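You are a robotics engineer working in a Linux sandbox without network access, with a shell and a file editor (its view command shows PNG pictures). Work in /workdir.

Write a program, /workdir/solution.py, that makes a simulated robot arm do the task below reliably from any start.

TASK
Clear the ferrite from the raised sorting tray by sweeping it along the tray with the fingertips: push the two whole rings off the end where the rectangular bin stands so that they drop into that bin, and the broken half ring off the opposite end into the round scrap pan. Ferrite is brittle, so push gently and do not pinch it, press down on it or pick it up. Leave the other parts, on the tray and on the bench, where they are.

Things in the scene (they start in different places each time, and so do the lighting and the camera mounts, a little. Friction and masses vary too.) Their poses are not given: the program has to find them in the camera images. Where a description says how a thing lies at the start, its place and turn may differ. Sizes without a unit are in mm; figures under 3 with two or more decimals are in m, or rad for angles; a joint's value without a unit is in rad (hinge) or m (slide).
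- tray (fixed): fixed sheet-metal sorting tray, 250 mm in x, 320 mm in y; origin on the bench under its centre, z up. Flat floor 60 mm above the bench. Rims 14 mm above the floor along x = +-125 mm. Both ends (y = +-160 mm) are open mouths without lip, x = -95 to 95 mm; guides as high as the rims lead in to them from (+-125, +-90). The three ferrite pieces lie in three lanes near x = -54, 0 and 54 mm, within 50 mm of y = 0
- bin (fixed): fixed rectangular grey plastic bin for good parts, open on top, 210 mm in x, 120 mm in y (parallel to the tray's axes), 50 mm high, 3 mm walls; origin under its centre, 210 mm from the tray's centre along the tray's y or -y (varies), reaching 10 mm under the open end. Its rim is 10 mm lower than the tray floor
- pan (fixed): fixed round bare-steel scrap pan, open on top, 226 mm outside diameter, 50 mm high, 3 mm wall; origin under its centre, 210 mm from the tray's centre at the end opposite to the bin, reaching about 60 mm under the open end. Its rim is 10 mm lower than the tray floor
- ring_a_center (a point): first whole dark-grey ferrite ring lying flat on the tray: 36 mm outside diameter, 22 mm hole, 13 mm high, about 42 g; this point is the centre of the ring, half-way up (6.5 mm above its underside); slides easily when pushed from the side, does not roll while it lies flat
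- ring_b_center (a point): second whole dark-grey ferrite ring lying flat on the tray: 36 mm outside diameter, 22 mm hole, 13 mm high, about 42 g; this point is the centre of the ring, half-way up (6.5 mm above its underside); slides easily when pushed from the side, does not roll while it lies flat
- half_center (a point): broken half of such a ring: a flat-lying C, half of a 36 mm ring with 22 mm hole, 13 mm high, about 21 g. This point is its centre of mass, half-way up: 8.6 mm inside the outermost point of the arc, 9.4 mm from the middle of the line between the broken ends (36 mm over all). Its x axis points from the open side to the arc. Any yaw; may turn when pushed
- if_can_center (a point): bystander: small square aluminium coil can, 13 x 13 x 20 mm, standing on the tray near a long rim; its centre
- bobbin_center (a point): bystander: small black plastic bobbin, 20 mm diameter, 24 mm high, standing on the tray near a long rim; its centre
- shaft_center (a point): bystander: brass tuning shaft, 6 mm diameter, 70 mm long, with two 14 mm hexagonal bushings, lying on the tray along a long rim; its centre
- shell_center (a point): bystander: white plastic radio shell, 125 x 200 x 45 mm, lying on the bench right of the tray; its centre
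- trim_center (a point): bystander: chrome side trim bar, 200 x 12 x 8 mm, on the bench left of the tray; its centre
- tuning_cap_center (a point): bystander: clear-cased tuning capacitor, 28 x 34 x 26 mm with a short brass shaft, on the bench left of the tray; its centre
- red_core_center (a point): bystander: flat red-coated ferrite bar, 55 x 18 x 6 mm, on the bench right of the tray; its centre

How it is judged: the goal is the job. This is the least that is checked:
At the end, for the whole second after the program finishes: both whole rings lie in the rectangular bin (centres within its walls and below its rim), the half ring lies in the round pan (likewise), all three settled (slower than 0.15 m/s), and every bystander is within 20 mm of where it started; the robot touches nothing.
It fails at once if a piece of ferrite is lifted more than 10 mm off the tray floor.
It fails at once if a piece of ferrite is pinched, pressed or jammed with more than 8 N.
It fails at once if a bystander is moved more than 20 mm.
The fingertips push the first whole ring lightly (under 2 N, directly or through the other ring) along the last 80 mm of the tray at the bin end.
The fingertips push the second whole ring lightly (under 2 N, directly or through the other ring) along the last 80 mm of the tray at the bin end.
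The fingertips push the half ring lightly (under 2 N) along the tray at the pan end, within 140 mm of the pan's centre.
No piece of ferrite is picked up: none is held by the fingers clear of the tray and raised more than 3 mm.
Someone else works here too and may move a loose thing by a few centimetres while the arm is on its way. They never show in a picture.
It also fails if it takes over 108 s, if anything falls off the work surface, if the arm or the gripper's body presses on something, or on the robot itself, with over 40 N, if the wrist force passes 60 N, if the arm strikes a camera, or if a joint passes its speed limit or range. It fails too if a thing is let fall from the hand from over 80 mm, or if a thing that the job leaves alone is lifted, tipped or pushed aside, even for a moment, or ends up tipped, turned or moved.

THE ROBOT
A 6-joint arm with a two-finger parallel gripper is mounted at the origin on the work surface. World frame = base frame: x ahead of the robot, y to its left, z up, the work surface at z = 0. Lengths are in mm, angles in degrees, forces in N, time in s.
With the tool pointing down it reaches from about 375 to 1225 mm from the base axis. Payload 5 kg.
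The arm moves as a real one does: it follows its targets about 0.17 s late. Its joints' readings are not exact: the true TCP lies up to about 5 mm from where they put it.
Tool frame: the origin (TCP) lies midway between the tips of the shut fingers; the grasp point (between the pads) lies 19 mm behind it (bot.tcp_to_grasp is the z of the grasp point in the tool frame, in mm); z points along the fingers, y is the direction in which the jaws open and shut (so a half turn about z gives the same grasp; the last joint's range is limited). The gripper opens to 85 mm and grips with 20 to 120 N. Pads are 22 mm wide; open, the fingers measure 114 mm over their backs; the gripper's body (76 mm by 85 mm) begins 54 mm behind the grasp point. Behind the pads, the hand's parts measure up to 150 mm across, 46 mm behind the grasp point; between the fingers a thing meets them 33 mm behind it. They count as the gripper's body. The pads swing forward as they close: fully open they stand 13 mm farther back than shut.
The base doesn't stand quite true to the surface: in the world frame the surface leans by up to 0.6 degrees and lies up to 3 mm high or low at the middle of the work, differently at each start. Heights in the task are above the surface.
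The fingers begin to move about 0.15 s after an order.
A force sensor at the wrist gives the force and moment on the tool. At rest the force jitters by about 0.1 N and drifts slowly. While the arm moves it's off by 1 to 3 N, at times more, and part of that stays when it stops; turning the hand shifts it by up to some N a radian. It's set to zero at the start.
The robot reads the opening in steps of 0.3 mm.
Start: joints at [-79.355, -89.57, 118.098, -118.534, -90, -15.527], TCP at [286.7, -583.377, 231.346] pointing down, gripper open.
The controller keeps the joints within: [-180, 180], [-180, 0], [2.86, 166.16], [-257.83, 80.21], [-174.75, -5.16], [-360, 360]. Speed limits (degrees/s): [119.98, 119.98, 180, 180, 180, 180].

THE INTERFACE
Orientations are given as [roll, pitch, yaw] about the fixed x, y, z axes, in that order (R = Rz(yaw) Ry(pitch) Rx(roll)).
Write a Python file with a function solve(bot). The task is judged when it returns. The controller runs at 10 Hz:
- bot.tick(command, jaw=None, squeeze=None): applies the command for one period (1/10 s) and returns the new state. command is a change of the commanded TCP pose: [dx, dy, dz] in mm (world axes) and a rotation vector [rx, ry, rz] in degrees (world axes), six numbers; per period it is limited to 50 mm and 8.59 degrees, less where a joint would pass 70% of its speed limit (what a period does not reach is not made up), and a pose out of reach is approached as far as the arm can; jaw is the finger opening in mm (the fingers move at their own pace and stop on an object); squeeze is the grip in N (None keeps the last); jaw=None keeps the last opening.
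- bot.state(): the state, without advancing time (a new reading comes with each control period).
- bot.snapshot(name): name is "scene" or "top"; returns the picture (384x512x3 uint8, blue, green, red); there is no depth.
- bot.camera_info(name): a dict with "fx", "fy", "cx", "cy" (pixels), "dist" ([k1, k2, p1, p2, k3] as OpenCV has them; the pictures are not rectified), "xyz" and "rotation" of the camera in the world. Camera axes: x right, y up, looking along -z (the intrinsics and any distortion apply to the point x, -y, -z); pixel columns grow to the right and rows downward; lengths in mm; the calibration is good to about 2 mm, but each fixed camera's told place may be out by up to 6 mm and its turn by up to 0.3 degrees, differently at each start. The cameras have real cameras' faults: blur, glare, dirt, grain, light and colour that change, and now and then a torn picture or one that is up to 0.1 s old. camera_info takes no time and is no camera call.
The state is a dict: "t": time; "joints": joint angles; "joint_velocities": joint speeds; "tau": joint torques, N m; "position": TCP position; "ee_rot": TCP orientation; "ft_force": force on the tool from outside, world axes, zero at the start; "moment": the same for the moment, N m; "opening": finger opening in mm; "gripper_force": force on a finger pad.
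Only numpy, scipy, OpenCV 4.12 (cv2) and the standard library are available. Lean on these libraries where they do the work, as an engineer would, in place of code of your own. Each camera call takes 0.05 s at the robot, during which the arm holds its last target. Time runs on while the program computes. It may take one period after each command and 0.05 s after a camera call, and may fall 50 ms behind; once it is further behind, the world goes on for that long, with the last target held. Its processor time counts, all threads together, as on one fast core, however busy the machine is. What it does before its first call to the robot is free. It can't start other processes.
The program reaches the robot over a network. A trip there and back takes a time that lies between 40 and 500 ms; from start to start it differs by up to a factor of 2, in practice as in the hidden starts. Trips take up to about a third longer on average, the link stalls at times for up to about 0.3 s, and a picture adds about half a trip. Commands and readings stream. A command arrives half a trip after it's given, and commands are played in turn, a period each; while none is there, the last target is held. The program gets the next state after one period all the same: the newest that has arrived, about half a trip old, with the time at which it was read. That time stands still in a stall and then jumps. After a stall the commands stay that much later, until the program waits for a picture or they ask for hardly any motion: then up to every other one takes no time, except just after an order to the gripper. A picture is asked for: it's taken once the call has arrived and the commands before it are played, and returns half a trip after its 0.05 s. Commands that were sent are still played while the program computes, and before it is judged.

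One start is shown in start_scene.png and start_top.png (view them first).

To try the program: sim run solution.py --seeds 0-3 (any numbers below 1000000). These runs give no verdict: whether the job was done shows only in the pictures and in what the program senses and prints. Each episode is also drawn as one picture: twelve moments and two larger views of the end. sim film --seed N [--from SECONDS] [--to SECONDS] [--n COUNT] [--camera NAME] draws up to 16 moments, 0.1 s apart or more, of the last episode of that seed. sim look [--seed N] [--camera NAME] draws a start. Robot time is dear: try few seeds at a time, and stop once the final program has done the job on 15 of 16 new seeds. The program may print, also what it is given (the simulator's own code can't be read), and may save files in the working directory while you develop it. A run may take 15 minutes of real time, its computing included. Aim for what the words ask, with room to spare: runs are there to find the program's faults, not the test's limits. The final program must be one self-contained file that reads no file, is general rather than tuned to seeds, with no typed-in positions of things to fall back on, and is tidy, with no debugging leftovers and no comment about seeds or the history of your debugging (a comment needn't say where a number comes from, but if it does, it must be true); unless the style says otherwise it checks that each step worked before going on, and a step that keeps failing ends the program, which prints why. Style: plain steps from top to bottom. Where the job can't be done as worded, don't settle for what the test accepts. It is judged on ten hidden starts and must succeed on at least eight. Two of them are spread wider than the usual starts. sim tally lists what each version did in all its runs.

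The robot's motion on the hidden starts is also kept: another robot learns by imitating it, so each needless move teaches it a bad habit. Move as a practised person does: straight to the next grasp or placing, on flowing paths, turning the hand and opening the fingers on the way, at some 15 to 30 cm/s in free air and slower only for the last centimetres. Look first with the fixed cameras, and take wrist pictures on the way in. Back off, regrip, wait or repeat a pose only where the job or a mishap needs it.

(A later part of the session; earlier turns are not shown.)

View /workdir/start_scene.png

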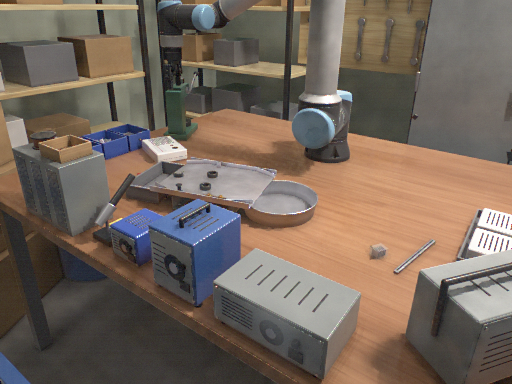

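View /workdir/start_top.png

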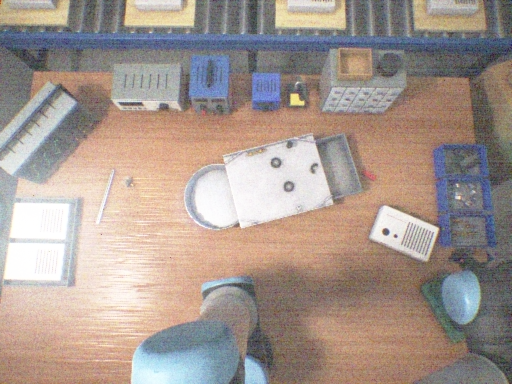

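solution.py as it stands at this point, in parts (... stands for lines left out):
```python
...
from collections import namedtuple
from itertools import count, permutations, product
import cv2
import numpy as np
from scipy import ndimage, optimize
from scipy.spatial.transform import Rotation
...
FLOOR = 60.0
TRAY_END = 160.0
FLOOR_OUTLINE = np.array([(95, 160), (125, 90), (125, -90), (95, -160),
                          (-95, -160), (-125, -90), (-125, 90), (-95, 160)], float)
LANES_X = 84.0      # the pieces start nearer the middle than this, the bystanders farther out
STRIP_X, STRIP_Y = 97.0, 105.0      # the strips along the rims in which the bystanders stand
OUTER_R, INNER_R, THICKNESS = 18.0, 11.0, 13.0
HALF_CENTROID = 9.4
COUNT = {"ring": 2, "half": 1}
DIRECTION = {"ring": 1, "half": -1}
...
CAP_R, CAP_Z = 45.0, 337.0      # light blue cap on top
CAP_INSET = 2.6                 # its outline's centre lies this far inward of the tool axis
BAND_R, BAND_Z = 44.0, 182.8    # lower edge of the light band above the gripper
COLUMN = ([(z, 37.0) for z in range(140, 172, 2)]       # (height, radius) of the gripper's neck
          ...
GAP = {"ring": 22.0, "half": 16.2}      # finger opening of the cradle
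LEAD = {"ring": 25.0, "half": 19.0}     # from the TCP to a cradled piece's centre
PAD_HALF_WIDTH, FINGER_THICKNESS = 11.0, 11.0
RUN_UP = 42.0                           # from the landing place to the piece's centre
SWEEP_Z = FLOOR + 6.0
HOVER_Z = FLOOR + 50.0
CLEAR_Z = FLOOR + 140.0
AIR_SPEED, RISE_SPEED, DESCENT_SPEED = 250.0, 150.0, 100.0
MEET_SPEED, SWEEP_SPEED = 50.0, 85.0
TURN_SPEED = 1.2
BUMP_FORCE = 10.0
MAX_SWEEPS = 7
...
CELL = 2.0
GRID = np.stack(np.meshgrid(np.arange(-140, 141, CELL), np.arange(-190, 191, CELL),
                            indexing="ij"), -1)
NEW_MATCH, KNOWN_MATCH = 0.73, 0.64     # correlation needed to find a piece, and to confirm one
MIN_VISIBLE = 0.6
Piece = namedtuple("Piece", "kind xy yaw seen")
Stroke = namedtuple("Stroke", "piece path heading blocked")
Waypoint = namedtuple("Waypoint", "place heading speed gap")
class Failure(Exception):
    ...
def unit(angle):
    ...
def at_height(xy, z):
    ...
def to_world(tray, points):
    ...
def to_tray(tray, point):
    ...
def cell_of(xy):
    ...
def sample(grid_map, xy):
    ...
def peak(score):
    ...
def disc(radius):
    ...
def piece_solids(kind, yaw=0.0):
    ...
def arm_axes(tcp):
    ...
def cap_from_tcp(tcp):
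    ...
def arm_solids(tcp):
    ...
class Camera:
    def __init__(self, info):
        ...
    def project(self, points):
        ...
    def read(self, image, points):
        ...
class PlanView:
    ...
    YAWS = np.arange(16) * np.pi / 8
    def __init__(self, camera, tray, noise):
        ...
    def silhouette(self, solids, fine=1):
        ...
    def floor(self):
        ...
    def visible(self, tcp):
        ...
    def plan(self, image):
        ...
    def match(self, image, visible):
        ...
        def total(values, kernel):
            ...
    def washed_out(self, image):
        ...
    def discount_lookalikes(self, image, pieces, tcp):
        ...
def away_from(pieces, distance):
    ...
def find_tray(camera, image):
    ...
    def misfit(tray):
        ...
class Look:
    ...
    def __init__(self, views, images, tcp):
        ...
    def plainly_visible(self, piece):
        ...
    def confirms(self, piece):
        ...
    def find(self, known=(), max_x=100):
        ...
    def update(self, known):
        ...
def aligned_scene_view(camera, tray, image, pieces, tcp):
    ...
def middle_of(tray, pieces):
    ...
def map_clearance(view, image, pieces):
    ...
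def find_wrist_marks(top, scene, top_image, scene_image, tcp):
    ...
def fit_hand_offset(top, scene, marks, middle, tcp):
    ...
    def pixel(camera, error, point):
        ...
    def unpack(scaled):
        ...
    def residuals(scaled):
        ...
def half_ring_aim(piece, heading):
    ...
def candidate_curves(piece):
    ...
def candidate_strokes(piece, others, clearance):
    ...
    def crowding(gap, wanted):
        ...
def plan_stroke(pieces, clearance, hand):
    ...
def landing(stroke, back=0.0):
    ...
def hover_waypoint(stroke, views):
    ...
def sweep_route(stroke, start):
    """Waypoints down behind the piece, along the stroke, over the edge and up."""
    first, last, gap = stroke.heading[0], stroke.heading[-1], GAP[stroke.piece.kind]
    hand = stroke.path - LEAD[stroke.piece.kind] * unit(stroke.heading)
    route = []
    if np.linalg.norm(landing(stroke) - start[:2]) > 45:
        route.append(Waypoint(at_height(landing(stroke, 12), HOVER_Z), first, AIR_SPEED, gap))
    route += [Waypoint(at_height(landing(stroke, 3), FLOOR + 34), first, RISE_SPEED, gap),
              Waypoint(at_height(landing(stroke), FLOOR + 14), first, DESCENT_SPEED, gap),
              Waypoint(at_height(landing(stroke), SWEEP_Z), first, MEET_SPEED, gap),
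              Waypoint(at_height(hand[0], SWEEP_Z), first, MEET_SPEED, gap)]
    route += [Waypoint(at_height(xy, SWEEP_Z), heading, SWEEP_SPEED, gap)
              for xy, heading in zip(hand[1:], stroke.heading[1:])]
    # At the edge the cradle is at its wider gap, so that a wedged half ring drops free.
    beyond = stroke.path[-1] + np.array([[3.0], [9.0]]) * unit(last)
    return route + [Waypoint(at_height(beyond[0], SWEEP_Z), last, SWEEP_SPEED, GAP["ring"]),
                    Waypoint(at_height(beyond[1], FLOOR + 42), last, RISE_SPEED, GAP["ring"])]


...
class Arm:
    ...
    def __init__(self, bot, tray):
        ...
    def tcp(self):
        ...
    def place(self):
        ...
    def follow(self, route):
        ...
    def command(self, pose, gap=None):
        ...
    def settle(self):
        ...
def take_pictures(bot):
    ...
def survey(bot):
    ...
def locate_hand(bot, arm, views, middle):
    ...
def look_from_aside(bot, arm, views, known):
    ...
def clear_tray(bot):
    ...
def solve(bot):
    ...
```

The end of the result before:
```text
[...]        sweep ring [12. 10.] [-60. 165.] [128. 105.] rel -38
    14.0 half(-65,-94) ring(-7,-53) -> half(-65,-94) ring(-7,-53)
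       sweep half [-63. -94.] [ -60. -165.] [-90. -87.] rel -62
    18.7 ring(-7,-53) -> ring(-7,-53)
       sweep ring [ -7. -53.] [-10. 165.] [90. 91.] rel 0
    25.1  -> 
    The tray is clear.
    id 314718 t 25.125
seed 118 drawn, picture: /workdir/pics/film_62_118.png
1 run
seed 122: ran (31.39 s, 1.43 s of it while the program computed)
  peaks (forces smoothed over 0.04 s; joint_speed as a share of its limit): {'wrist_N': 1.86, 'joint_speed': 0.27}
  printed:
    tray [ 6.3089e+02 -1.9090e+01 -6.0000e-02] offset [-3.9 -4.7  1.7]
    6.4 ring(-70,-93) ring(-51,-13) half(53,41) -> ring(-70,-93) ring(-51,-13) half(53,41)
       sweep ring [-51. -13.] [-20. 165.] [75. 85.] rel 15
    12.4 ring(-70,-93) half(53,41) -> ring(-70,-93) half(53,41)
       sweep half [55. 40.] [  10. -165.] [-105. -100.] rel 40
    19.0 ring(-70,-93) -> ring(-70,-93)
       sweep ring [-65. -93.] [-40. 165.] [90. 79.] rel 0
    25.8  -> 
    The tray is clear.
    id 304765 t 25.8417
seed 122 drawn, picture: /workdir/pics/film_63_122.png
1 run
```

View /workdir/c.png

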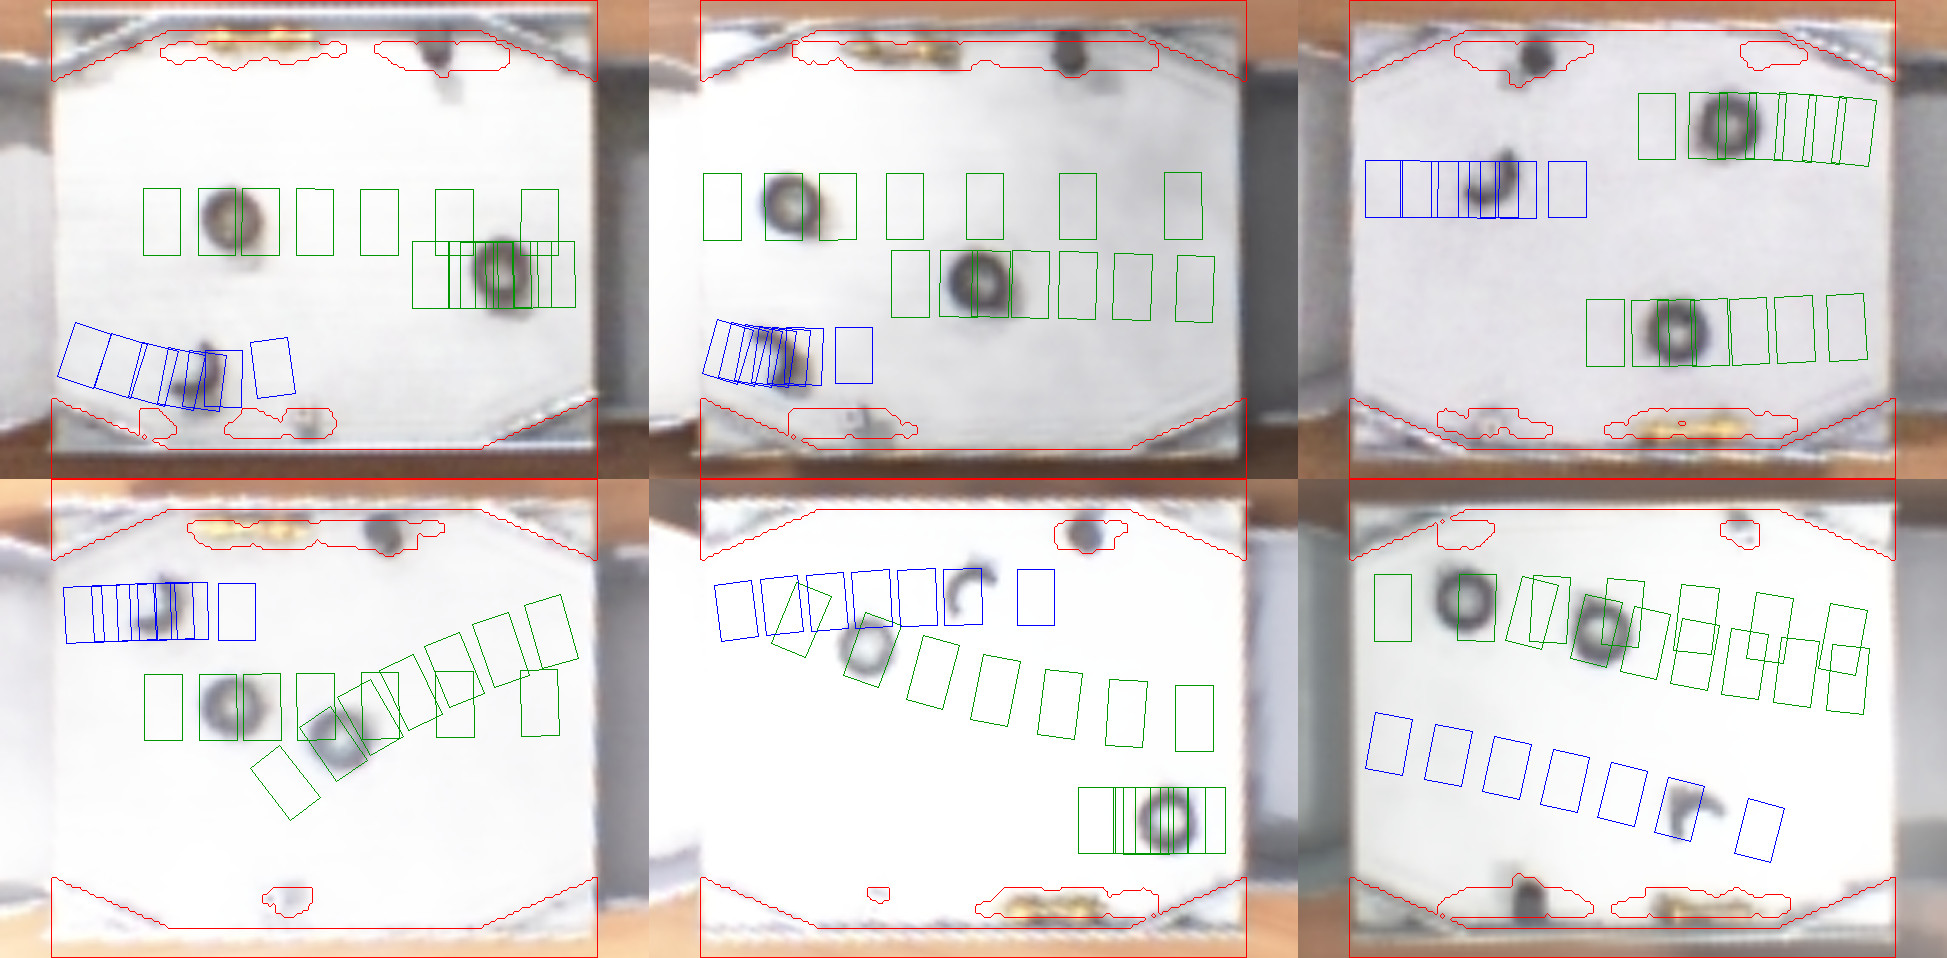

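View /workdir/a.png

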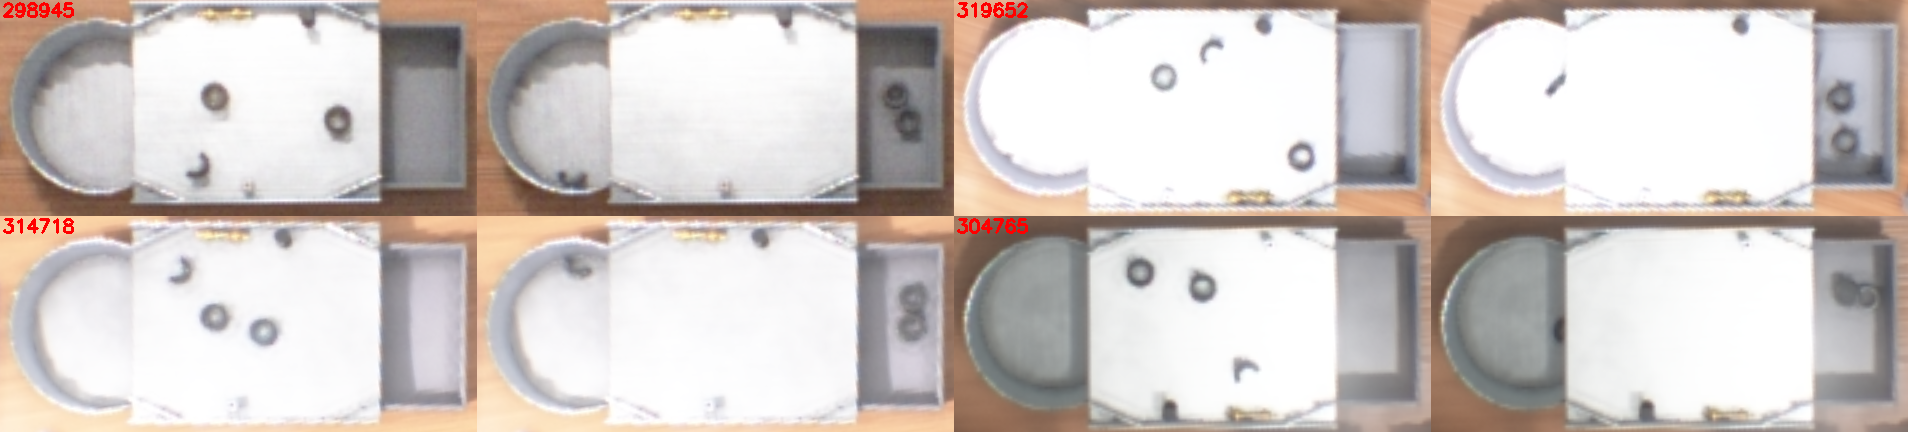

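```bash
cd /workdir; python3 - <<'E'
s=open('solution.py').read()
a='''    route += [Waypoint(at_height(xy, SWEEP_Z), heading, SWEEP_SPEED, gap)
              for xy, heading in zip(hand[1:], stroke.heading[1:])]
'''
assert a in s
s=s.replace(a,'''    speeds = np.interp(np.linalg.norm(hand - hand[0], axis=1), (15, 40), (MEET_SPEED, SWEEP_SPEED))
    route += [Waypoint(at_height(xy, SWEEP_Z), heading, speed, gap)
              for xy, heading, speed in zip(hand, stroke.heading, speeds)]
''').replace('''MEET_SPEED, gap),
              Waypoint(at_height(hand[0], SWEEP_Z), first, MEET_SPEED, gap)]''','MEET_SPEED, gap)]')
open('solution.py','w').write(s)
E
cat solution.py; awk 'length>100' solution.py; python3 -m pyflakes solution.py
```

View /workdir/pics/film_61_126.png

```text
"""Sweep two ferrite rings into the bin and the half ring into the pan.

The fingers, held a little apart, form a cradle that carries each piece along a
planned path to its end of the tray. Both fixed cameras find the pieces and the
wrist, so the fingertips keep clear of the floor without having to touch it.

Lengths are in mm, angles in rad. The tray frame has its origin on the bench
under the tray's centre and +y towards the bin.
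"""
from collections import namedtuple
from itertools import count, permutations, product

import cv2
import numpy as np
from scipy import ndimage, optimize
from scipy.spatial.transform import Rotation

cv2.setNumThreads(1)

# Tray and parts
FLOOR = 60.0
TRAY_END = 160.0
FLOOR_OUTLINE = np.array([(95, 160), (125, 90), (125, -90), (95, -160),
                          (-95, -160), (-125, -90), (-125, 90), (-95, 160)], float)
LANES_X = 84.0      # the pieces start nearer the middle than this, the bystanders farther out
STRIP_X, STRIP_Y = 97.0, 105.0      # the strips along the rims in which the bystanders stand
OUTER_R, INNER_R, THICKNESS = 18.0, 11.0, 13.0
HALF_CENTROID = 9.4
COUNT = {"ring": 2, "half": 1}
DIRECTION = {"ring": 1, "half": -1}

# Marks on the wrist: radius, and height above the TCP
CAP_R, CAP_Z = 45.0, 337.0      # light blue cap on top
CAP_INSET = 2.6                 # its outline's centre lies this far inward of the tool axis
BAND_R, BAND_Z = 44.0, 182.8    # lower edge of the light band above the gripper
COLUMN = ([(z, 37.0) for z in range(140, 172, 2)]       # (height, radius) of the gripper's neck
          + [(z, 44.0) for z in range(188, 270, 3)])    # and of the wrist

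# Sweeping
GAP = {"ring": 22.0, "half": 16.2}      # finger opening of the cradle
LEAD = {"ring": 25.0, "half": 19.0}     # from the TCP to a cradled piece's centre
PAD_HALF_WIDTH, FINGER_THICKNESS = 11.0, 11.0
RUN_UP = 42.0                           # from the landing place to the piece's centre
SWEEP_Z = FLOOR + 6.0
HOVER_Z = FLOOR + 50.0
CLEAR_Z = FLOOR + 140.0
AIR_SPEED, RISE_SPEED, DESCENT_SPEED = 250.0, 150.0, 100.0
MEET_SPEED, SWEEP_SPEED = 50.0, 85.0
TURN_SPEED = 1.2
BUMP_FORCE = 10.0
MAX_SWEEPS = 7

# Plan views of the tray
CELL = 2.0
GRID = np.stack(np.meshgrid(np.arange(-140, 141, CELL), np.arange(-190, 191, CELL),
                            indexing="ij"), -1)
NEW_MATCH, KNOWN_MATCH = 0.73, 0.64     # correlation needed to find a piece, and to confirm one
MIN_VISIBLE = 0.6

Piece = namedtuple("Piece", "kind xy yaw seen")
Stroke = namedtuple("Stroke", "piece path heading blocked")
Waypoint = namedtuple("Waypoint", "place heading speed gap")


class Failure(Exception):
    """A step that did not work and cannot be put right."""


# ---------------------------------------------------------------- geometry

def unit(angle):
    return np.stack([np.cos(angle), np.sin(angle)], -1)


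def at_height(xy, z):
    xy = np.asarray(xy, float)
    return np.concatenate([xy, np.broadcast_to(z, xy.shape[:-1])[..., None]], -1)


def to_world(tray, points):
    """Tray-frame points in the world; tray is (x, y, yaw)."""
    turn = Rotation.from_euler("z", tray[2]).as_matrix()
    return np.asarray(points, float) @ turn.T + (tray[0], tray[1], 0.0)


def to_tray(tray, point):
    return to_world((0, 0, -tray[2]), np.subtract(point, (tray[0], tray[1], 0.0)))


def cell_of(xy):
    return (np.asarray(xy) - GRID[0, 0]) / CELL


def sample(grid_map, xy):
    """Values of a plan-view map at tray-frame places."""
    cells = np.moveaxis(cell_of(np.atleast_2d(xy)), -1, 0)
    return ndimage.map_coordinates(grid_map, cells, order=1, mode="nearest")


def peak(score):
    """Sub-cell place of a map's maximum."""
    best = np.array(np.unravel_index(score.argmax(), score.shape))
    place = best.astype(float)
    for axis, step in enumerate(np.eye(score.ndim, dtype=int)):
        if 0 < best[axis] < score.shape[axis] - 1:
            a, b, c = (score[tuple(best + k * step)] for k in (-1, 0, 1))
            place[axis] += 0.5 * (c - a) / (2 * b - a - c + 1e-9)
    return place


def disc(radius):
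    size = 2 * round(radius / CELL) + 1
    return cv2.getStructuringElement(cv2.MORPH_ELLIPSE, (size, size))


def piece_solids(kind, yaw=0.0):
    """A piece at the tray's centre, as the corners of convex segments."""
    if kind == "ring":
        angles, centre = np.linspace(0, 2 * np.pi, 13), np.zeros(2)
    else:
        angles, centre = yaw + np.linspace(-np.pi / 2, np.pi / 2, 7), -HALF_CENTROID * unit(yaw)
    return np.array([[(*(centre + r * unit(a)), z) for a in angles[i:i + 2]
                      for r in (INNER_R, OUTER_R) for z in (FLOOR, FLOOR + THICKNESS)]
                     for i in range(len(angles) - 1)])


def arm_axes(tcp):
    """Level unit vectors along the arm's plane and to its left."""
    azimuth = np.arctan2(tcp[1], tcp[0]) - np.arcsin(174 / np.hypot(*tcp[:2]))
    return at_height(unit(azimuth + np.array([0, np.pi / 2])), 0.0)


def cap_from_tcp(tcp):
    return (0, 0, CAP_Z) - CAP_INSET * arm_axes(tcp)[0]


def arm_solids(tcp):
    """Generous convex hulls round the hand, wrist and forearm, tool pointing down."""
    out, left = arm_axes(tcp)
    up = np.array([0.0, 0.0, 1.0])
    wrist = tcp + 289 * up
    bend = wrist - 120 * out
    forearm_end = bend - 135 * left
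    reach, rise = forearm_end @ out, forearm_end[2] - 181
    span = np.hypot(reach, rise)
    slope = np.arctan2(rise, reach) + np.arccos((613**2 + span**2 - 572**2) / (2 * 613 * span))
    elbow = 39 * left + 613 * np.cos(slope) * out + (181 + 613 * np.sin(slope)) * up
    around = np.arange(12) * np.pi / 6
    circle = at_height(unit(around), 0.0)
    ball = np.concatenate([circle * np.cos(a) + up * np.sin(a) for a in around[:7] - np.pi / 2])
    columns = [((0, 30), (40, 34)), ((35, 34), (65, 72), (105, 72), (130, 54)),
               ((130, 54), (355, 56))]
    links = [(wrist, bend - 35 * out, 60), (bend, forearm_end - 35 * left, 64),
             (forearm_end, elbow, 58)]
    return ([np.concatenate([tcp + z * up + r * circle for z, r in c]) for c in columns]
            + [np.concatenate([a + r * ball, b + r * ball]) for a, b, r in links])


# ---------------------------------------------------------------- cameras

class Camera:
    def __init__(self, info):
        self.xyz = np.array(info["xyz"], float)
        turn = Rotation.from_euler("xyz", info["rotation"], degrees=True)
        self.axes = turn.as_matrix() * (1, -1, -1)
        self.focal = np.array([info["fx"], info["fy"]])
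        self.centre = np.array([info["cx"], info["cy"]])
        self.dist = info["dist"]
        self.shift = np.zeros(2)    # measured correction, in pixels

    def project(self, points):
        """Pixels of an array of world points of any shape."""
        local = (points - self.xyz) @ self.axes
        x, y = local[..., 0] / local[..., 2], local[..., 1] / local[..., 2]
        k1, k2, p1, p2, k3 = self.dist
        r2 = np.minimum(x * x + y * y, 1.2)
        gain = 1 + r2 * (k1 + r2 * (k2 + r2 * k3))
        bent = np.stack([x * gain + 2 * p1 * x * y + p2 * (r2 + 2 * x * x),
                         y * gain + 2 * p2 * x * y + p1 * (r2 + 2 * y * y)], -1)
        return bent * self.focal + self.centre + self.shift

    def read(self, image, points):
        """Image values at a two-dimensional array of world points."""
        return cv2.remap(image, np.float32(self.project(points)), None, cv2.INTER_LINEAR,
                         borderMode=cv2.BORDER_REPLICATE)


class PlanView:
    """One camera's pictures of the tray, resampled on GRID at half the pieces' height."""

    YAWS = np.arange(16) * np.pi / 8

    def __init__(self, camera, tray, noise):
        self.camera, self.tray, self.noise = camera, tray, noise
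        self.points = to_world(tray, at_height(GRID, FLOOR + THICKNESS / 2))
        self.usable = self.floor()
        self.discount = 0.0
        self.shapes = [("ring", 0.0)] + [("half", yaw) for yaw in self.YAWS]
        i, j = cell_of((0, 0)).astype(int)
        self.templates = [
            self.silhouette(to_world(tray, piece_solids(*shape)), 6)[i - 20:i + 21, j - 20:j + 21]
            for shape in self.shapes]

    def silhouette(self, solids, fine=1):
        """How convex solids, given by their world corners, show in this view (0 to 1)."""
        pixels = self.camera.project(self.points)
        origin = np.floor(pixels.min((0, 1))) - 2
        width, height = (np.ceil(pixels.max((0, 1))) + 3 - origin).astype(int)
        canvas = np.zeros((height * fine, width * fine), np.uint8)
        for solid in solids:
            corners = (self.camera.project(solid) - origin + 0.5) * fine - 0.5
            cv2.fillConvexPoly(canvas, cv2.convexHull(np.rint(corners).astype(np.int32)), 255)
        canvas = cv2.resize(canvas, (width, height), interpolation=cv2.INTER_AREA)
        canvas = cv2.GaussianBlur(canvas.astype(np.float32) / 255, (0, 0), 0.7)
        return cv2.remap(canvas, np.float32(pixels - origin), None, cv2.INTER_LINEAR)

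    def floor(self):
        inner_floor = to_world(self.tray, at_height(FLOOR_OUTLINE * (0.9, 0.98), FLOOR))
        return self.silhouette([inner_floor]) > 0.5

    def visible(self, tcp):
        """Cells of the floor that neither the arm nor anything fixed hides."""
        return self.usable & (self.silhouette(arm_solids(tcp)) < 0.2)

    def plan(self, image):
        return self.camera.read(image, self.points)

    def match(self, image, visible):
        """Per shape and cell: correlation with the picture, and the share of the shape in view."""
        def total(values, kernel):
            return cv2.filter2D(values, -1, kernel, borderType=cv2.BORDER_CONSTANT)

        grey = cv2.cvtColor(self.plan(image), cv2.COLOR_BGR2GRAY).astype(np.float32)
        weight = visible.astype(np.float32)
        dark = weight * (1 - grey / float(np.median(grey[visible]) if visible.any() else 255))
        scores, shares = [], []
        for template in self.templates:
            window = cv2.dilate(np.float32(template > 0.4), disc(8))
            shape = template * window
            n, d, s = total(weight, window) + 1e-2, total(dark, window), total(weight, shape)
            dark_spread = np.maximum(total(dark**2, window) - d * d / n, 0) + n * self.noise**2
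            shape_spread = np.maximum(total(weight, shape**2) - s * s / n, 1)
            scores.append((total(dark, shape) - d * s / n) / np.sqrt(dark_spread * shape_spread))
            shares.append(np.minimum(s / shape.sum(), 1.25 * n / window.sum()))
        return np.array(scores) - self.discount, np.array(shares)

    def washed_out(self, image):
        return cv2.erode(self.plan(image).min(2), disc(20)) > 247

    def discount_lookalikes(self, image, pieces, tcp):
        """From now on, discount whatever near the rims resembles a piece but is none."""
        scores, _ = self.match(image, self.visible(tcp))
        excess = np.maximum(ndimage.maximum_filter(scores, (1, 3, 3)) - 0.4, 0)
        self.discount = excess * ((np.abs(GRID[..., 0]) > 55) & away_from(pieces, 26))


def away_from(pieces, distance):
    return np.all([np.linalg.norm(GRID - p.xy, axis=-1) > distance for p in pieces], axis=0)


def find_tray(camera, image):
    """Fit the grey outline of tray, bin and pan on the wooden bench: (x, y, yaw), contrast."""
    edges = [((-100, 270), (100, 270), 50, (0, 1))]
    for s in (-1, 1):
        edges += [((s * 126, -155), (s * 126, 155), 70, (s, 0)),
                  ((s * 105, 170), (s * 105, 265), 50, (s, 0)),
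                  ((s * 110, 160), (s * 126, 160), 60, (0, 1)),
                  ((s * 110, -160), (s * 126, -160), 60, (0, -1))]
    outline = [(*p, z, *normal, 0) for a, b, z, normal in edges
               for p in np.linspace(a, b, int(np.hypot(*np.subtract(a, b)) / 8))]
    outline += [(*(113 * n - (0, 210)), 50, *n, 0) for n in unit(np.radians(np.arange(162, 379, 4)))]
    points, normals = np.hsplit(np.array(outline), 2)

    smooth = cv2.GaussianBlur(image.astype(np.float32), (0, 0), 0.8)
    wood = (smooth[..., 2] - smooth[..., 0]) / (smooth.sum(2) + 30)
    step, reach = 6.0, 58
    bench = np.stack(np.meshgrid(np.arange(150, 1050, step), np.arange(-650, 650, step),
                                 indexing="ij"), -1)
    plan = camera.read(wood, at_height(bench, 55.0))
    grey_level, wood_level = np.percentile(plan, (12, 65))
    plan, wood = (np.clip((w - grey_level) / (wood_level - grey_level), 0, 1).astype(np.float32)
                  for w in (plan, wood))

    guesses = []
    for yaw in np.radians(np.r_[-56:57:4, 124:237:4]):
        kernel = np.zeros((2 * reach + 1,) * 2, np.float32)
        for outward in (-18, -8, 8, 18):
            cells = np.rint(to_world((0, 0, yaw), points + outward * normals) / step).astype(int)
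            np.add.at(kernel, (cells[:, 0] + reach, cells[:, 1] + reach), np.sign(outward))
        score = cv2.filter2D(plan, -1, kernel, borderType=cv2.BORDER_REPLICATE)
        guesses.append((score.max(), *bench.reshape(-1, 2)[score.argmax()], yaw))

    probes = points + np.array([-6, -3, 3, 6])[:, None, None] * normals

    def misfit(tray):
        values = camera.read(wood, to_world(tray, probes))
        return float((values[:2] - values[2:]).mean())

    start = np.array(max(guesses)[1:])
    simplex = start + np.vstack([np.zeros(3), np.diag([5, 5, 0.025])])
    fit = optimize.minimize(misfit, start, method="Nelder-Mead",
                            options=dict(initial_simplex=simplex, xatol=0.1, fatol=1e-3))
    return fit.x, -fit.fun


class Look:
    """What one picture from each of the views (top first) says about the pieces."""

    def __init__(self, views, images, tcp):
        self.shapes = views[0].shapes
        self.kinds = np.array([kind for kind, _ in self.shapes])
        scores, shares = np.swapaxes([view.match(image, view.visible(tcp))
                                      for view, image in zip(views, images)], 0, 1)
        # The top view is the sharper one, but glare may wash either of them out.
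        trust = np.array([np.where(view.washed_out(image), 0.02, weight)
                          for view, image, weight in zip(views, images, (2.0, 1.0))])
        weights = np.clip(shares - 0.4, 1e-3, None)**2 * trust[:, None]
        self.match = (scores * weights).sum(0) / weights.sum(0)
        best = np.where(shares > MIN_VISIBLE, scores - 0.15 * (1 - shares), 0).max(0)
        self.rating = 0.65 * best + 0.35 * self.match
        self.in_view = shares.min(1)

    def plainly_visible(self, piece):
        return max(sample(share, piece.xy)[0] for share in self.in_view) > 0.85

    def confirms(self, piece):
        """Whether a known piece still lies in its place: its shape fits, and best right there."""
        rating = self.rating[self.kinds == piece.kind].max(0)
        here, nearby = (rating[~away_from([piece], r)].max() for r in (5, 20))
        return here > KNOWN_MATCH and here > nearby - 0.04

    def find(self, known=(), max_x=100):
        """The pieces that show, apart from the known ones."""
< truncated lines 334-458 >
...top_error, scene_error, hand, lean, tray = unpack(scaled)
        lean = np.r_[lean, 0.0]
        misses = np.r_[pixel(top, top_error, middle + tray) - top.project(middle),
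                       pixel(scene, scene_error, middle + tray) - scene.project(middle),
                       pixel(top, top_error, cap + hand + CAP_Z * lean) - marks[0],
                       pixel(scene, scene_error, band + hand + BAND_Z * lean) - marks[1]]
        return np.r_[misses / 0.25, scaled]

    fit = optimize.least_squares(residuals, np.zeros(len(spread)))
    _, _, hand, _, tray = unpack(fit.x)
    return hand - tray if fit.cost < 12 else None


# ---------------------------------------------------------------- planning

def half_ring_aim(piece, heading):
    """Per heading: where to aim beside the half ring's centre, and the risk of losing it.

    Met end-on, it tends to roll out of the cradle towards the side of its arc.
    """
    arc_ahead = np.degrees(np.arcsin(np.cos(piece.yaw - heading)))
    towards_arc = np.interp(arc_ahead, (-90, -40, 4, 6, 45, 90), (0, 3.5, 5.5, -2, -2.5, 0))
    shift = (towards_arc * np.sign(np.sin(piece.yaw - heading)))[:, None] * unit(heading + np.pi / 2)
    return shift, np.interp(arc_ahead, (-25, -5, 15, 35), (0, 1, 1, 0))


def candidate_curves(piece):
    """Paths of the piece to its end of the tray, headings along them, and how awkward each is."""
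    side = DIRECTION[piece.kind]
    insets = (0, 5) if abs(piece.xy[0]) > 60 else (0,)
    angle, exit_x, bend, inset = np.array(list(product(
        np.radians(np.arange(-60, 61, 7.5)), np.arange(-60, 61, 10.0), (0.25, 0.5), insets))).T
    first = side * np.pi / 2 + angle
    aim, risk = half_ring_aim(piece, first) if piece.kind == "half" else (0, 0)
    start = piece.xy + aim - np.outer(inset, (np.sign(piece.xy[0]), 0))
    end_y = side * max(TRAY_END + 5, side * piece.xy[1] + 20)
    end = np.stack([exit_x, np.full_like(exit_x, end_y)], -1)
    control = start + (bend * abs(end_y - piece.xy[1]))[:, None] * unit(first)

    t = np.linspace(0, 1, 25)[:, None]
    a, b, c = start[:, None], control[:, None], end[:, None]
    paths = (1 - t)**2 * a + 2 * t * (1 - t) * b + t**2 * c
    tangents = (1 - t) * (b - a) + t * (c - b)
    slants = np.arctan2(-side * tangents[..., 0], side * tangents[..., 1])
    lengths = np.linalg.norm(np.diff(paths, axis=1), axis=-1)
    bending = (np.diff(slants, axis=1)**2 / lengths).sum(1)
    cost = (lengths.sum(1) + bending * (1.2e4 if piece.kind == "ring" else 3e4)
            + 40 * np.abs(angle) + 120 * risk + inset * (25 + 60 * risk)
            + 0.03 * (np.maximum(np.abs(paths[..., 0]) - 35, 0)**2).mean(1)
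            + 1e3 * np.maximum(np.abs(slants[:, -1]) - 0.5, 0))
    return paths, side * np.pi / 2 + slants, cost


def candidate_strokes(piece, others, clearance):
    """Strokes for a piece, their own costs, and the cost that each other piece adds."""
    def crowding(gap, wanted):
        return np.maximum(wanted - gap, 0)**2 + 30 * np.maximum(4 - gap, 0)**2

    # Points round the fingers all along the stroke, from the landing on.
    paths, headings, cost = candidate_curves(piece)
    index = np.r_[0, np.arange(paths.shape[1])]
    behind = np.r_[RUN_UP, np.full(paths.shape[1], LEAD[piece.kind])]
    ahead, across = unit(headings[:, index]), unit(headings[:, index] + np.pi / 2)
    hand = paths[:, index] - behind[:, None] * ahead
    half_span = GAP[piece.kind] / 2 + FINGER_THICKNESS
    fingers = np.stack([hand + i * PAD_HALF_WIDTH * ahead + j * half_span * across
                        for i in (-1, 1) for j in (-1, -0.4, 0.4, 1)], 2)

    # The bright can may not show, so the bystanders' strips are best avoided altogether.
    finger_gap = sample(clearance, fingers).min(2)
    piece_gap = sample(clearance, paths[:, index]) - OUTER_R
    strip_gap = np.maximum(STRIP_X - np.abs(fingers[..., 0]),
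                           np.abs(fingers[..., 1]) - STRIP_Y).min(2)
    tightness = (2 * crowding(finger_gap, 12) + crowding(piece_gap + 6, 12)
                 + 35 * np.maximum(9 - strip_gap, 0) + 10 * np.minimum(strip_gap, 0)**2)
    blocked = (np.maximum(finger_gap, strip_gap) < -4).any(1)
    cost += tightness.max(1) + tightness.mean(1) + 1e5 * blocked

    per_other = {}
    for key, other in others.items():
        to_fingers = np.linalg.norm(fingers - other.xy, axis=-1).min(2) - OUTER_R - 1
        to_piece = np.linalg.norm(paths[:, 2:] - other.xy, axis=-1).min(1) - 2 * OUTER_R - 1
        per_other[key] = (3 * crowding(to_fingers[:, 0], 12)
                          + crowding(np.minimum(to_fingers.min(1), to_piece), 16))
    return [Stroke(piece, *curve) for curve in zip(paths, headings, blocked)], cost, per_other


def plan_stroke(pieces, clearance, hand):
    """The first stroke of the order that clears the tray with most room and least travel."""
    options = [candidate_strokes(piece, {k: p for k, p in enumerate(pieces) if k != i}, clearance)
               for i, piece in enumerate(pieces)]
    plans = []
    for order in permutations(range(len(pieces))):
        total, place, strokes = (0.0 if pieces[order[0]].seen else 300.0), hand[:2], []
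        for n, i in enumerate(order):
            candidates, own, per_other = options[i]
            cost = own + sum(per_other[k] for k in order[n + 1:])
            best = cost.argmin()
            strokes.append(candidates[best])
            total += cost[best] + 0.3 * np.linalg.norm(landing(strokes[-1]) - place)
            place = strokes[-1].path[-1]
        plans.append((total, strokes[0]))
    return min(plans, key=lambda plan: plan[0])[1]


def landing(stroke, back=0.0):
    return stroke.path[0] - (RUN_UP + back) * unit(stroke.heading[0])


def hover_waypoint(stroke, views):
    """The nearest place above and behind the landing from which a camera sees the piece."""
    patch = ~away_from([stroke.piece], 28)
    places = [at_height(landing(stroke, back), HOVER_Z + 0.3 * back) for back in (10, 35, 60, 90)]
    shares = [max(view.visible(to_world(view.tray, place))[patch & view.usable].sum()
                  for view in views) / (patch & views[0].usable).sum() for place in places]
    place = places[np.argmax(np.minimum(shares, 0.85))]
    return Waypoint(place, stroke.heading[0], AIR_SPEED, GAP[stroke.piece.kind])


def sweep_route(stroke, start):
    """Waypoints down behind the piece, along the stroke, over the edge and up."""
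    first, last, gap = stroke.heading[0], stroke.heading[-1], GAP[stroke.piece.kind]
    hand = stroke.path - LEAD[stroke.piece.kind] * unit(stroke.heading)
    route = []
    if np.linalg.norm(landing(stroke) - start[:2]) > 45:
        route.append(Waypoint(at_height(landing(stroke, 12), HOVER_Z), first, AIR_SPEED, gap))
    route += [Waypoint(at_height(landing(stroke, 3), FLOOR + 34), first, RISE_SPEED, gap),
              Waypoint(at_height(landing(stroke), FLOOR + 14), first, DESCENT_SPEED, gap),
              Waypoint(at_height(landing(stroke), SWEEP_Z), first, MEET_SPEED, gap)]
    speeds = np.interp(np.linalg.norm(hand - hand[0], axis=1), (15, 40), (MEET_SPEED, SWEEP_SPEED))
    route += [Waypoint(at_height(xy, SWEEP_Z), heading, speed, gap)
              for xy, heading, speed in zip(hand, stroke.heading, speeds)]
    # At the edge the cradle is at its wider gap, so that a wedged half ring drops free.
    beyond = stroke.path[-1] + np.array([[3.0], [9.0]]) * unit(last)
    return route + [Waypoint(at_height(beyond[0], SWEEP_Z), last, SWEEP_SPEED, GAP["ring"]),
                    Waypoint(at_height(beyond[1], FLOOR + 42), last, RISE_SPEED, GAP["ring"])]


# ---------------------------------------------------------------- motion

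class Arm:
    """Moves the downward-pointing tool through tray-frame waypoints."""

    def __init__(self, bot, tray):
        self.bot, self.tray = bot, tray
        state = bot.state()
        self.target = np.r_[state["position"], np.radians(state["ee_rot"][2])]
        self.offset = np.zeros(3)

    def tcp(self):
        """The commanded TCP, where the cameras would see it."""
        return self.target[:3] + self.offset

    def place(self):
        return to_tray(self.tray, self.tcp())

    def follow(self, route):
        """Run through the waypoints with rounded corners; False if the hand bumped and rose."""
        poses, times = [self.target], [0.0]
        for place, heading, speed, _ in route:
            yaw = poses[-1][3] if heading is None else heading + self.tray[2]
            yaw += np.pi * np.round((poses[-1][3] - yaw) / np.pi)
            poses.append(np.r_[to_world(self.tray, place) - self.offset, yaw])
            step = poses[-1] - poses[-2]
            times.append(times[-1] + max(np.linalg.norm(step[:3]) / speed,
                                         abs(step[3]) / TURN_SPEED, 1e-3))
        clock = np.arange(-0.3, times[-1] + 0.4, 0.02)
        track = np.stack([np.interp(clock, times, column) for column in np.transpose(poses)], 1)
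        track = ndimage.gaussian_filter1d(track, 5.5, axis=0, mode="nearest", truncate=2.7)[5::5]
        track[-1] = poses[-1]
        legs = np.clip(np.searchsorted(times, clock[5::5]) - 1, 0, len(route) - 1)

        rest_force = self.bot.state()["ft_force"]
        for pose, leg in zip(track, legs):
            state = self.command(pose, route[leg].gap)
            if (state["position"][2] + self.offset[2] < FLOOR + 28
                    and state["ft_force"][2] - rest_force[2] > BUMP_FORCE):
                for rise in (8, 14, 14, 8):
                    self.command(self.target + (0, 0, rise, 0))
                return False
        return True

    def command(self, pose, gap=None):
        step, self.target = pose - self.target, pose
        return self.bot.tick([*step[:3], 0, 0, np.degrees(step[3])], jaw=gap)

    def settle(self):
        for _ in range(20):
            if np.linalg.norm(self.command(self.target)["position"] - self.target[:3]) < 1.5:
                return
        raise Failure("the arm does not reach its target")


# ---------------------------------------------------------------- the job

def take_pictures(bot):
    return bot.snapshot("top"), bot.snapshot("scene")


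def survey(bot):
    """Find the tray, the three pieces and the bystanders while the arm is out of the way."""
    tcp = bot.state()["position"]
    for _ in range(8):
        top, scene = Camera(bot.camera_info("top")), Camera(bot.camera_info("scene"))
        top_image, scene_image = images = take_pictures(bot)
        tray, contrast = find_tray(top, top_image)
        if contrast < 0.15:
            reason = "the tray does not show in the top picture"
            continue
        top_view = PlanView(top, tray, noise=0.006)
        landmarks = Look([top_view], [top_image], tcp).find(max_x=LANES_X)
        scene_view = landmarks and aligned_scene_view(scene, tray, scene_image, landmarks, tcp)
        if not scene_view:
            reason = "no piece of ferrite shows in both cameras"
            continue
        views, pieces = (top_view, scene_view), landmarks
        if len(pieces) < sum(COUNT.values()):
            pieces = landmarks + Look(views, images, tcp).find(landmarks)
        if len(pieces) < sum(COUNT.values()):
            reason = f"only {len(pieces)} pieces of ferrite show on the tray"
            continue
        for view, image in zip(views, images):
            view.discount_lookalikes(image, pieces, tcp)
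        return tray, views, pieces, map_clearance(top_view, top_image, pieces)
    raise Failure(reason)


def locate_hand(bot, arm, views, middle):
    """Measure the arm's offset from the cameras' map; returns the pictures used."""
    top, scene = (view.camera for view in views)
    arm.settle()
    for _ in range(4):
        images = take_pictures(bot)
        marks = find_wrist_marks(top, scene, *images, arm.target[:3])
        offset = marks and fit_hand_offset(top, scene, marks, middle, arm.target[:3])
        if offset is not None:
            arm.offset = offset
            return images
    raise Failure("the wrist cannot be located in the pictures")


def look_from_aside(bot, arm, views, known):
    """Take the arm out of both cameras' way and find what lies on the tray."""
    aside = to_tray(arm.tray, (arm.tray[0], arm.tray[1] - 280, CLEAR_Z))
    arm.follow([Waypoint(aside, None, AIR_SPEED, None)])
    for _ in range(3):
        look = Look(views, take_pictures(bot), arm.tcp())
        pieces = [p._replace(seen=True) for p in known if look.confirms(p)]
        pieces += look.find(pieces)
        if len(pieces) >= len(known):
            return pieces
    print("A piece is no longer on the tray, though its sweep was not completed.")
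    return pieces


def clear_tray(bot):
    # 1. Look at the tray.
    tray, views, pieces, clearance = survey(bot)
    arm = Arm(bot, tray)

    # 2. Go above the first piece, and see exactly where the hand is.
    stroke = plan_stroke(pieces, clearance, arm.place())
    arm.follow([hover_waypoint(stroke, views)])
    images = locate_hand(bot, arm, views, middle_of(tray, pieces))

    for sweeps in count():
        # 3. Check that what was swept is gone, and where the rest lies now.
        known, pieces = pieces, Look(views, images, arm.tcp()).update(pieces)
        stroke = plan_stroke(pieces, clearance, arm.place()) if pieces else None
        if pieces is None or (stroke and not stroke.piece.seen):
            pieces = look_from_aside(bot, arm, views, known)
            stroke = plan_stroke(pieces, clearance, arm.place()) if pieces else None
        if not pieces:
            print("The tray is clear.")
            return
        if sweeps == MAX_SWEEPS:
            raise Failure(f"ferrite is still on the tray after {sweeps} sweeps")

        # 4. Sweep the next piece off its end of the tray.
        if stroke.blocked:
            raise Failure("the next piece cannot be reached without hitting a bystander or a rim")
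        route = sweep_route(stroke, arm.place())

        # 5. Flow on to above the piece after it, or up and out of the cameras' way.
        remaining = [p._replace(seen=True) for p in pieces if p is not stroke.piece]
        end = route[-1].place
        if remaining:
            route.append(hover_waypoint(plan_stroke(remaining, clearance, end), views))
        else:
            route.append(Waypoint((end[0], 1.3 * end[1], CLEAR_Z), None, AIR_SPEED, None))
        if arm.follow(route):
            pieces = remaining
        else:
            print("The fingertips bumped down on something; going on 2.5 mm higher.")
            arm.offset[2] -= 2.5
        images = take_pictures(bot)


def solve(bot):
    try:
        clear_tray(bot)
    except Failure as failure:
        print(f"Stopped: {failure}.")
    outline += [(*(113 * n - (0, 210)), 50, *n, 0) for n in unit(np.radians(np.arange(162, 379, 4)))]
    shift = (towards_arc * np.sign(np.sin(piece.yaw - heading)))[:, None] * unit(heading + np.pi / 2)
```

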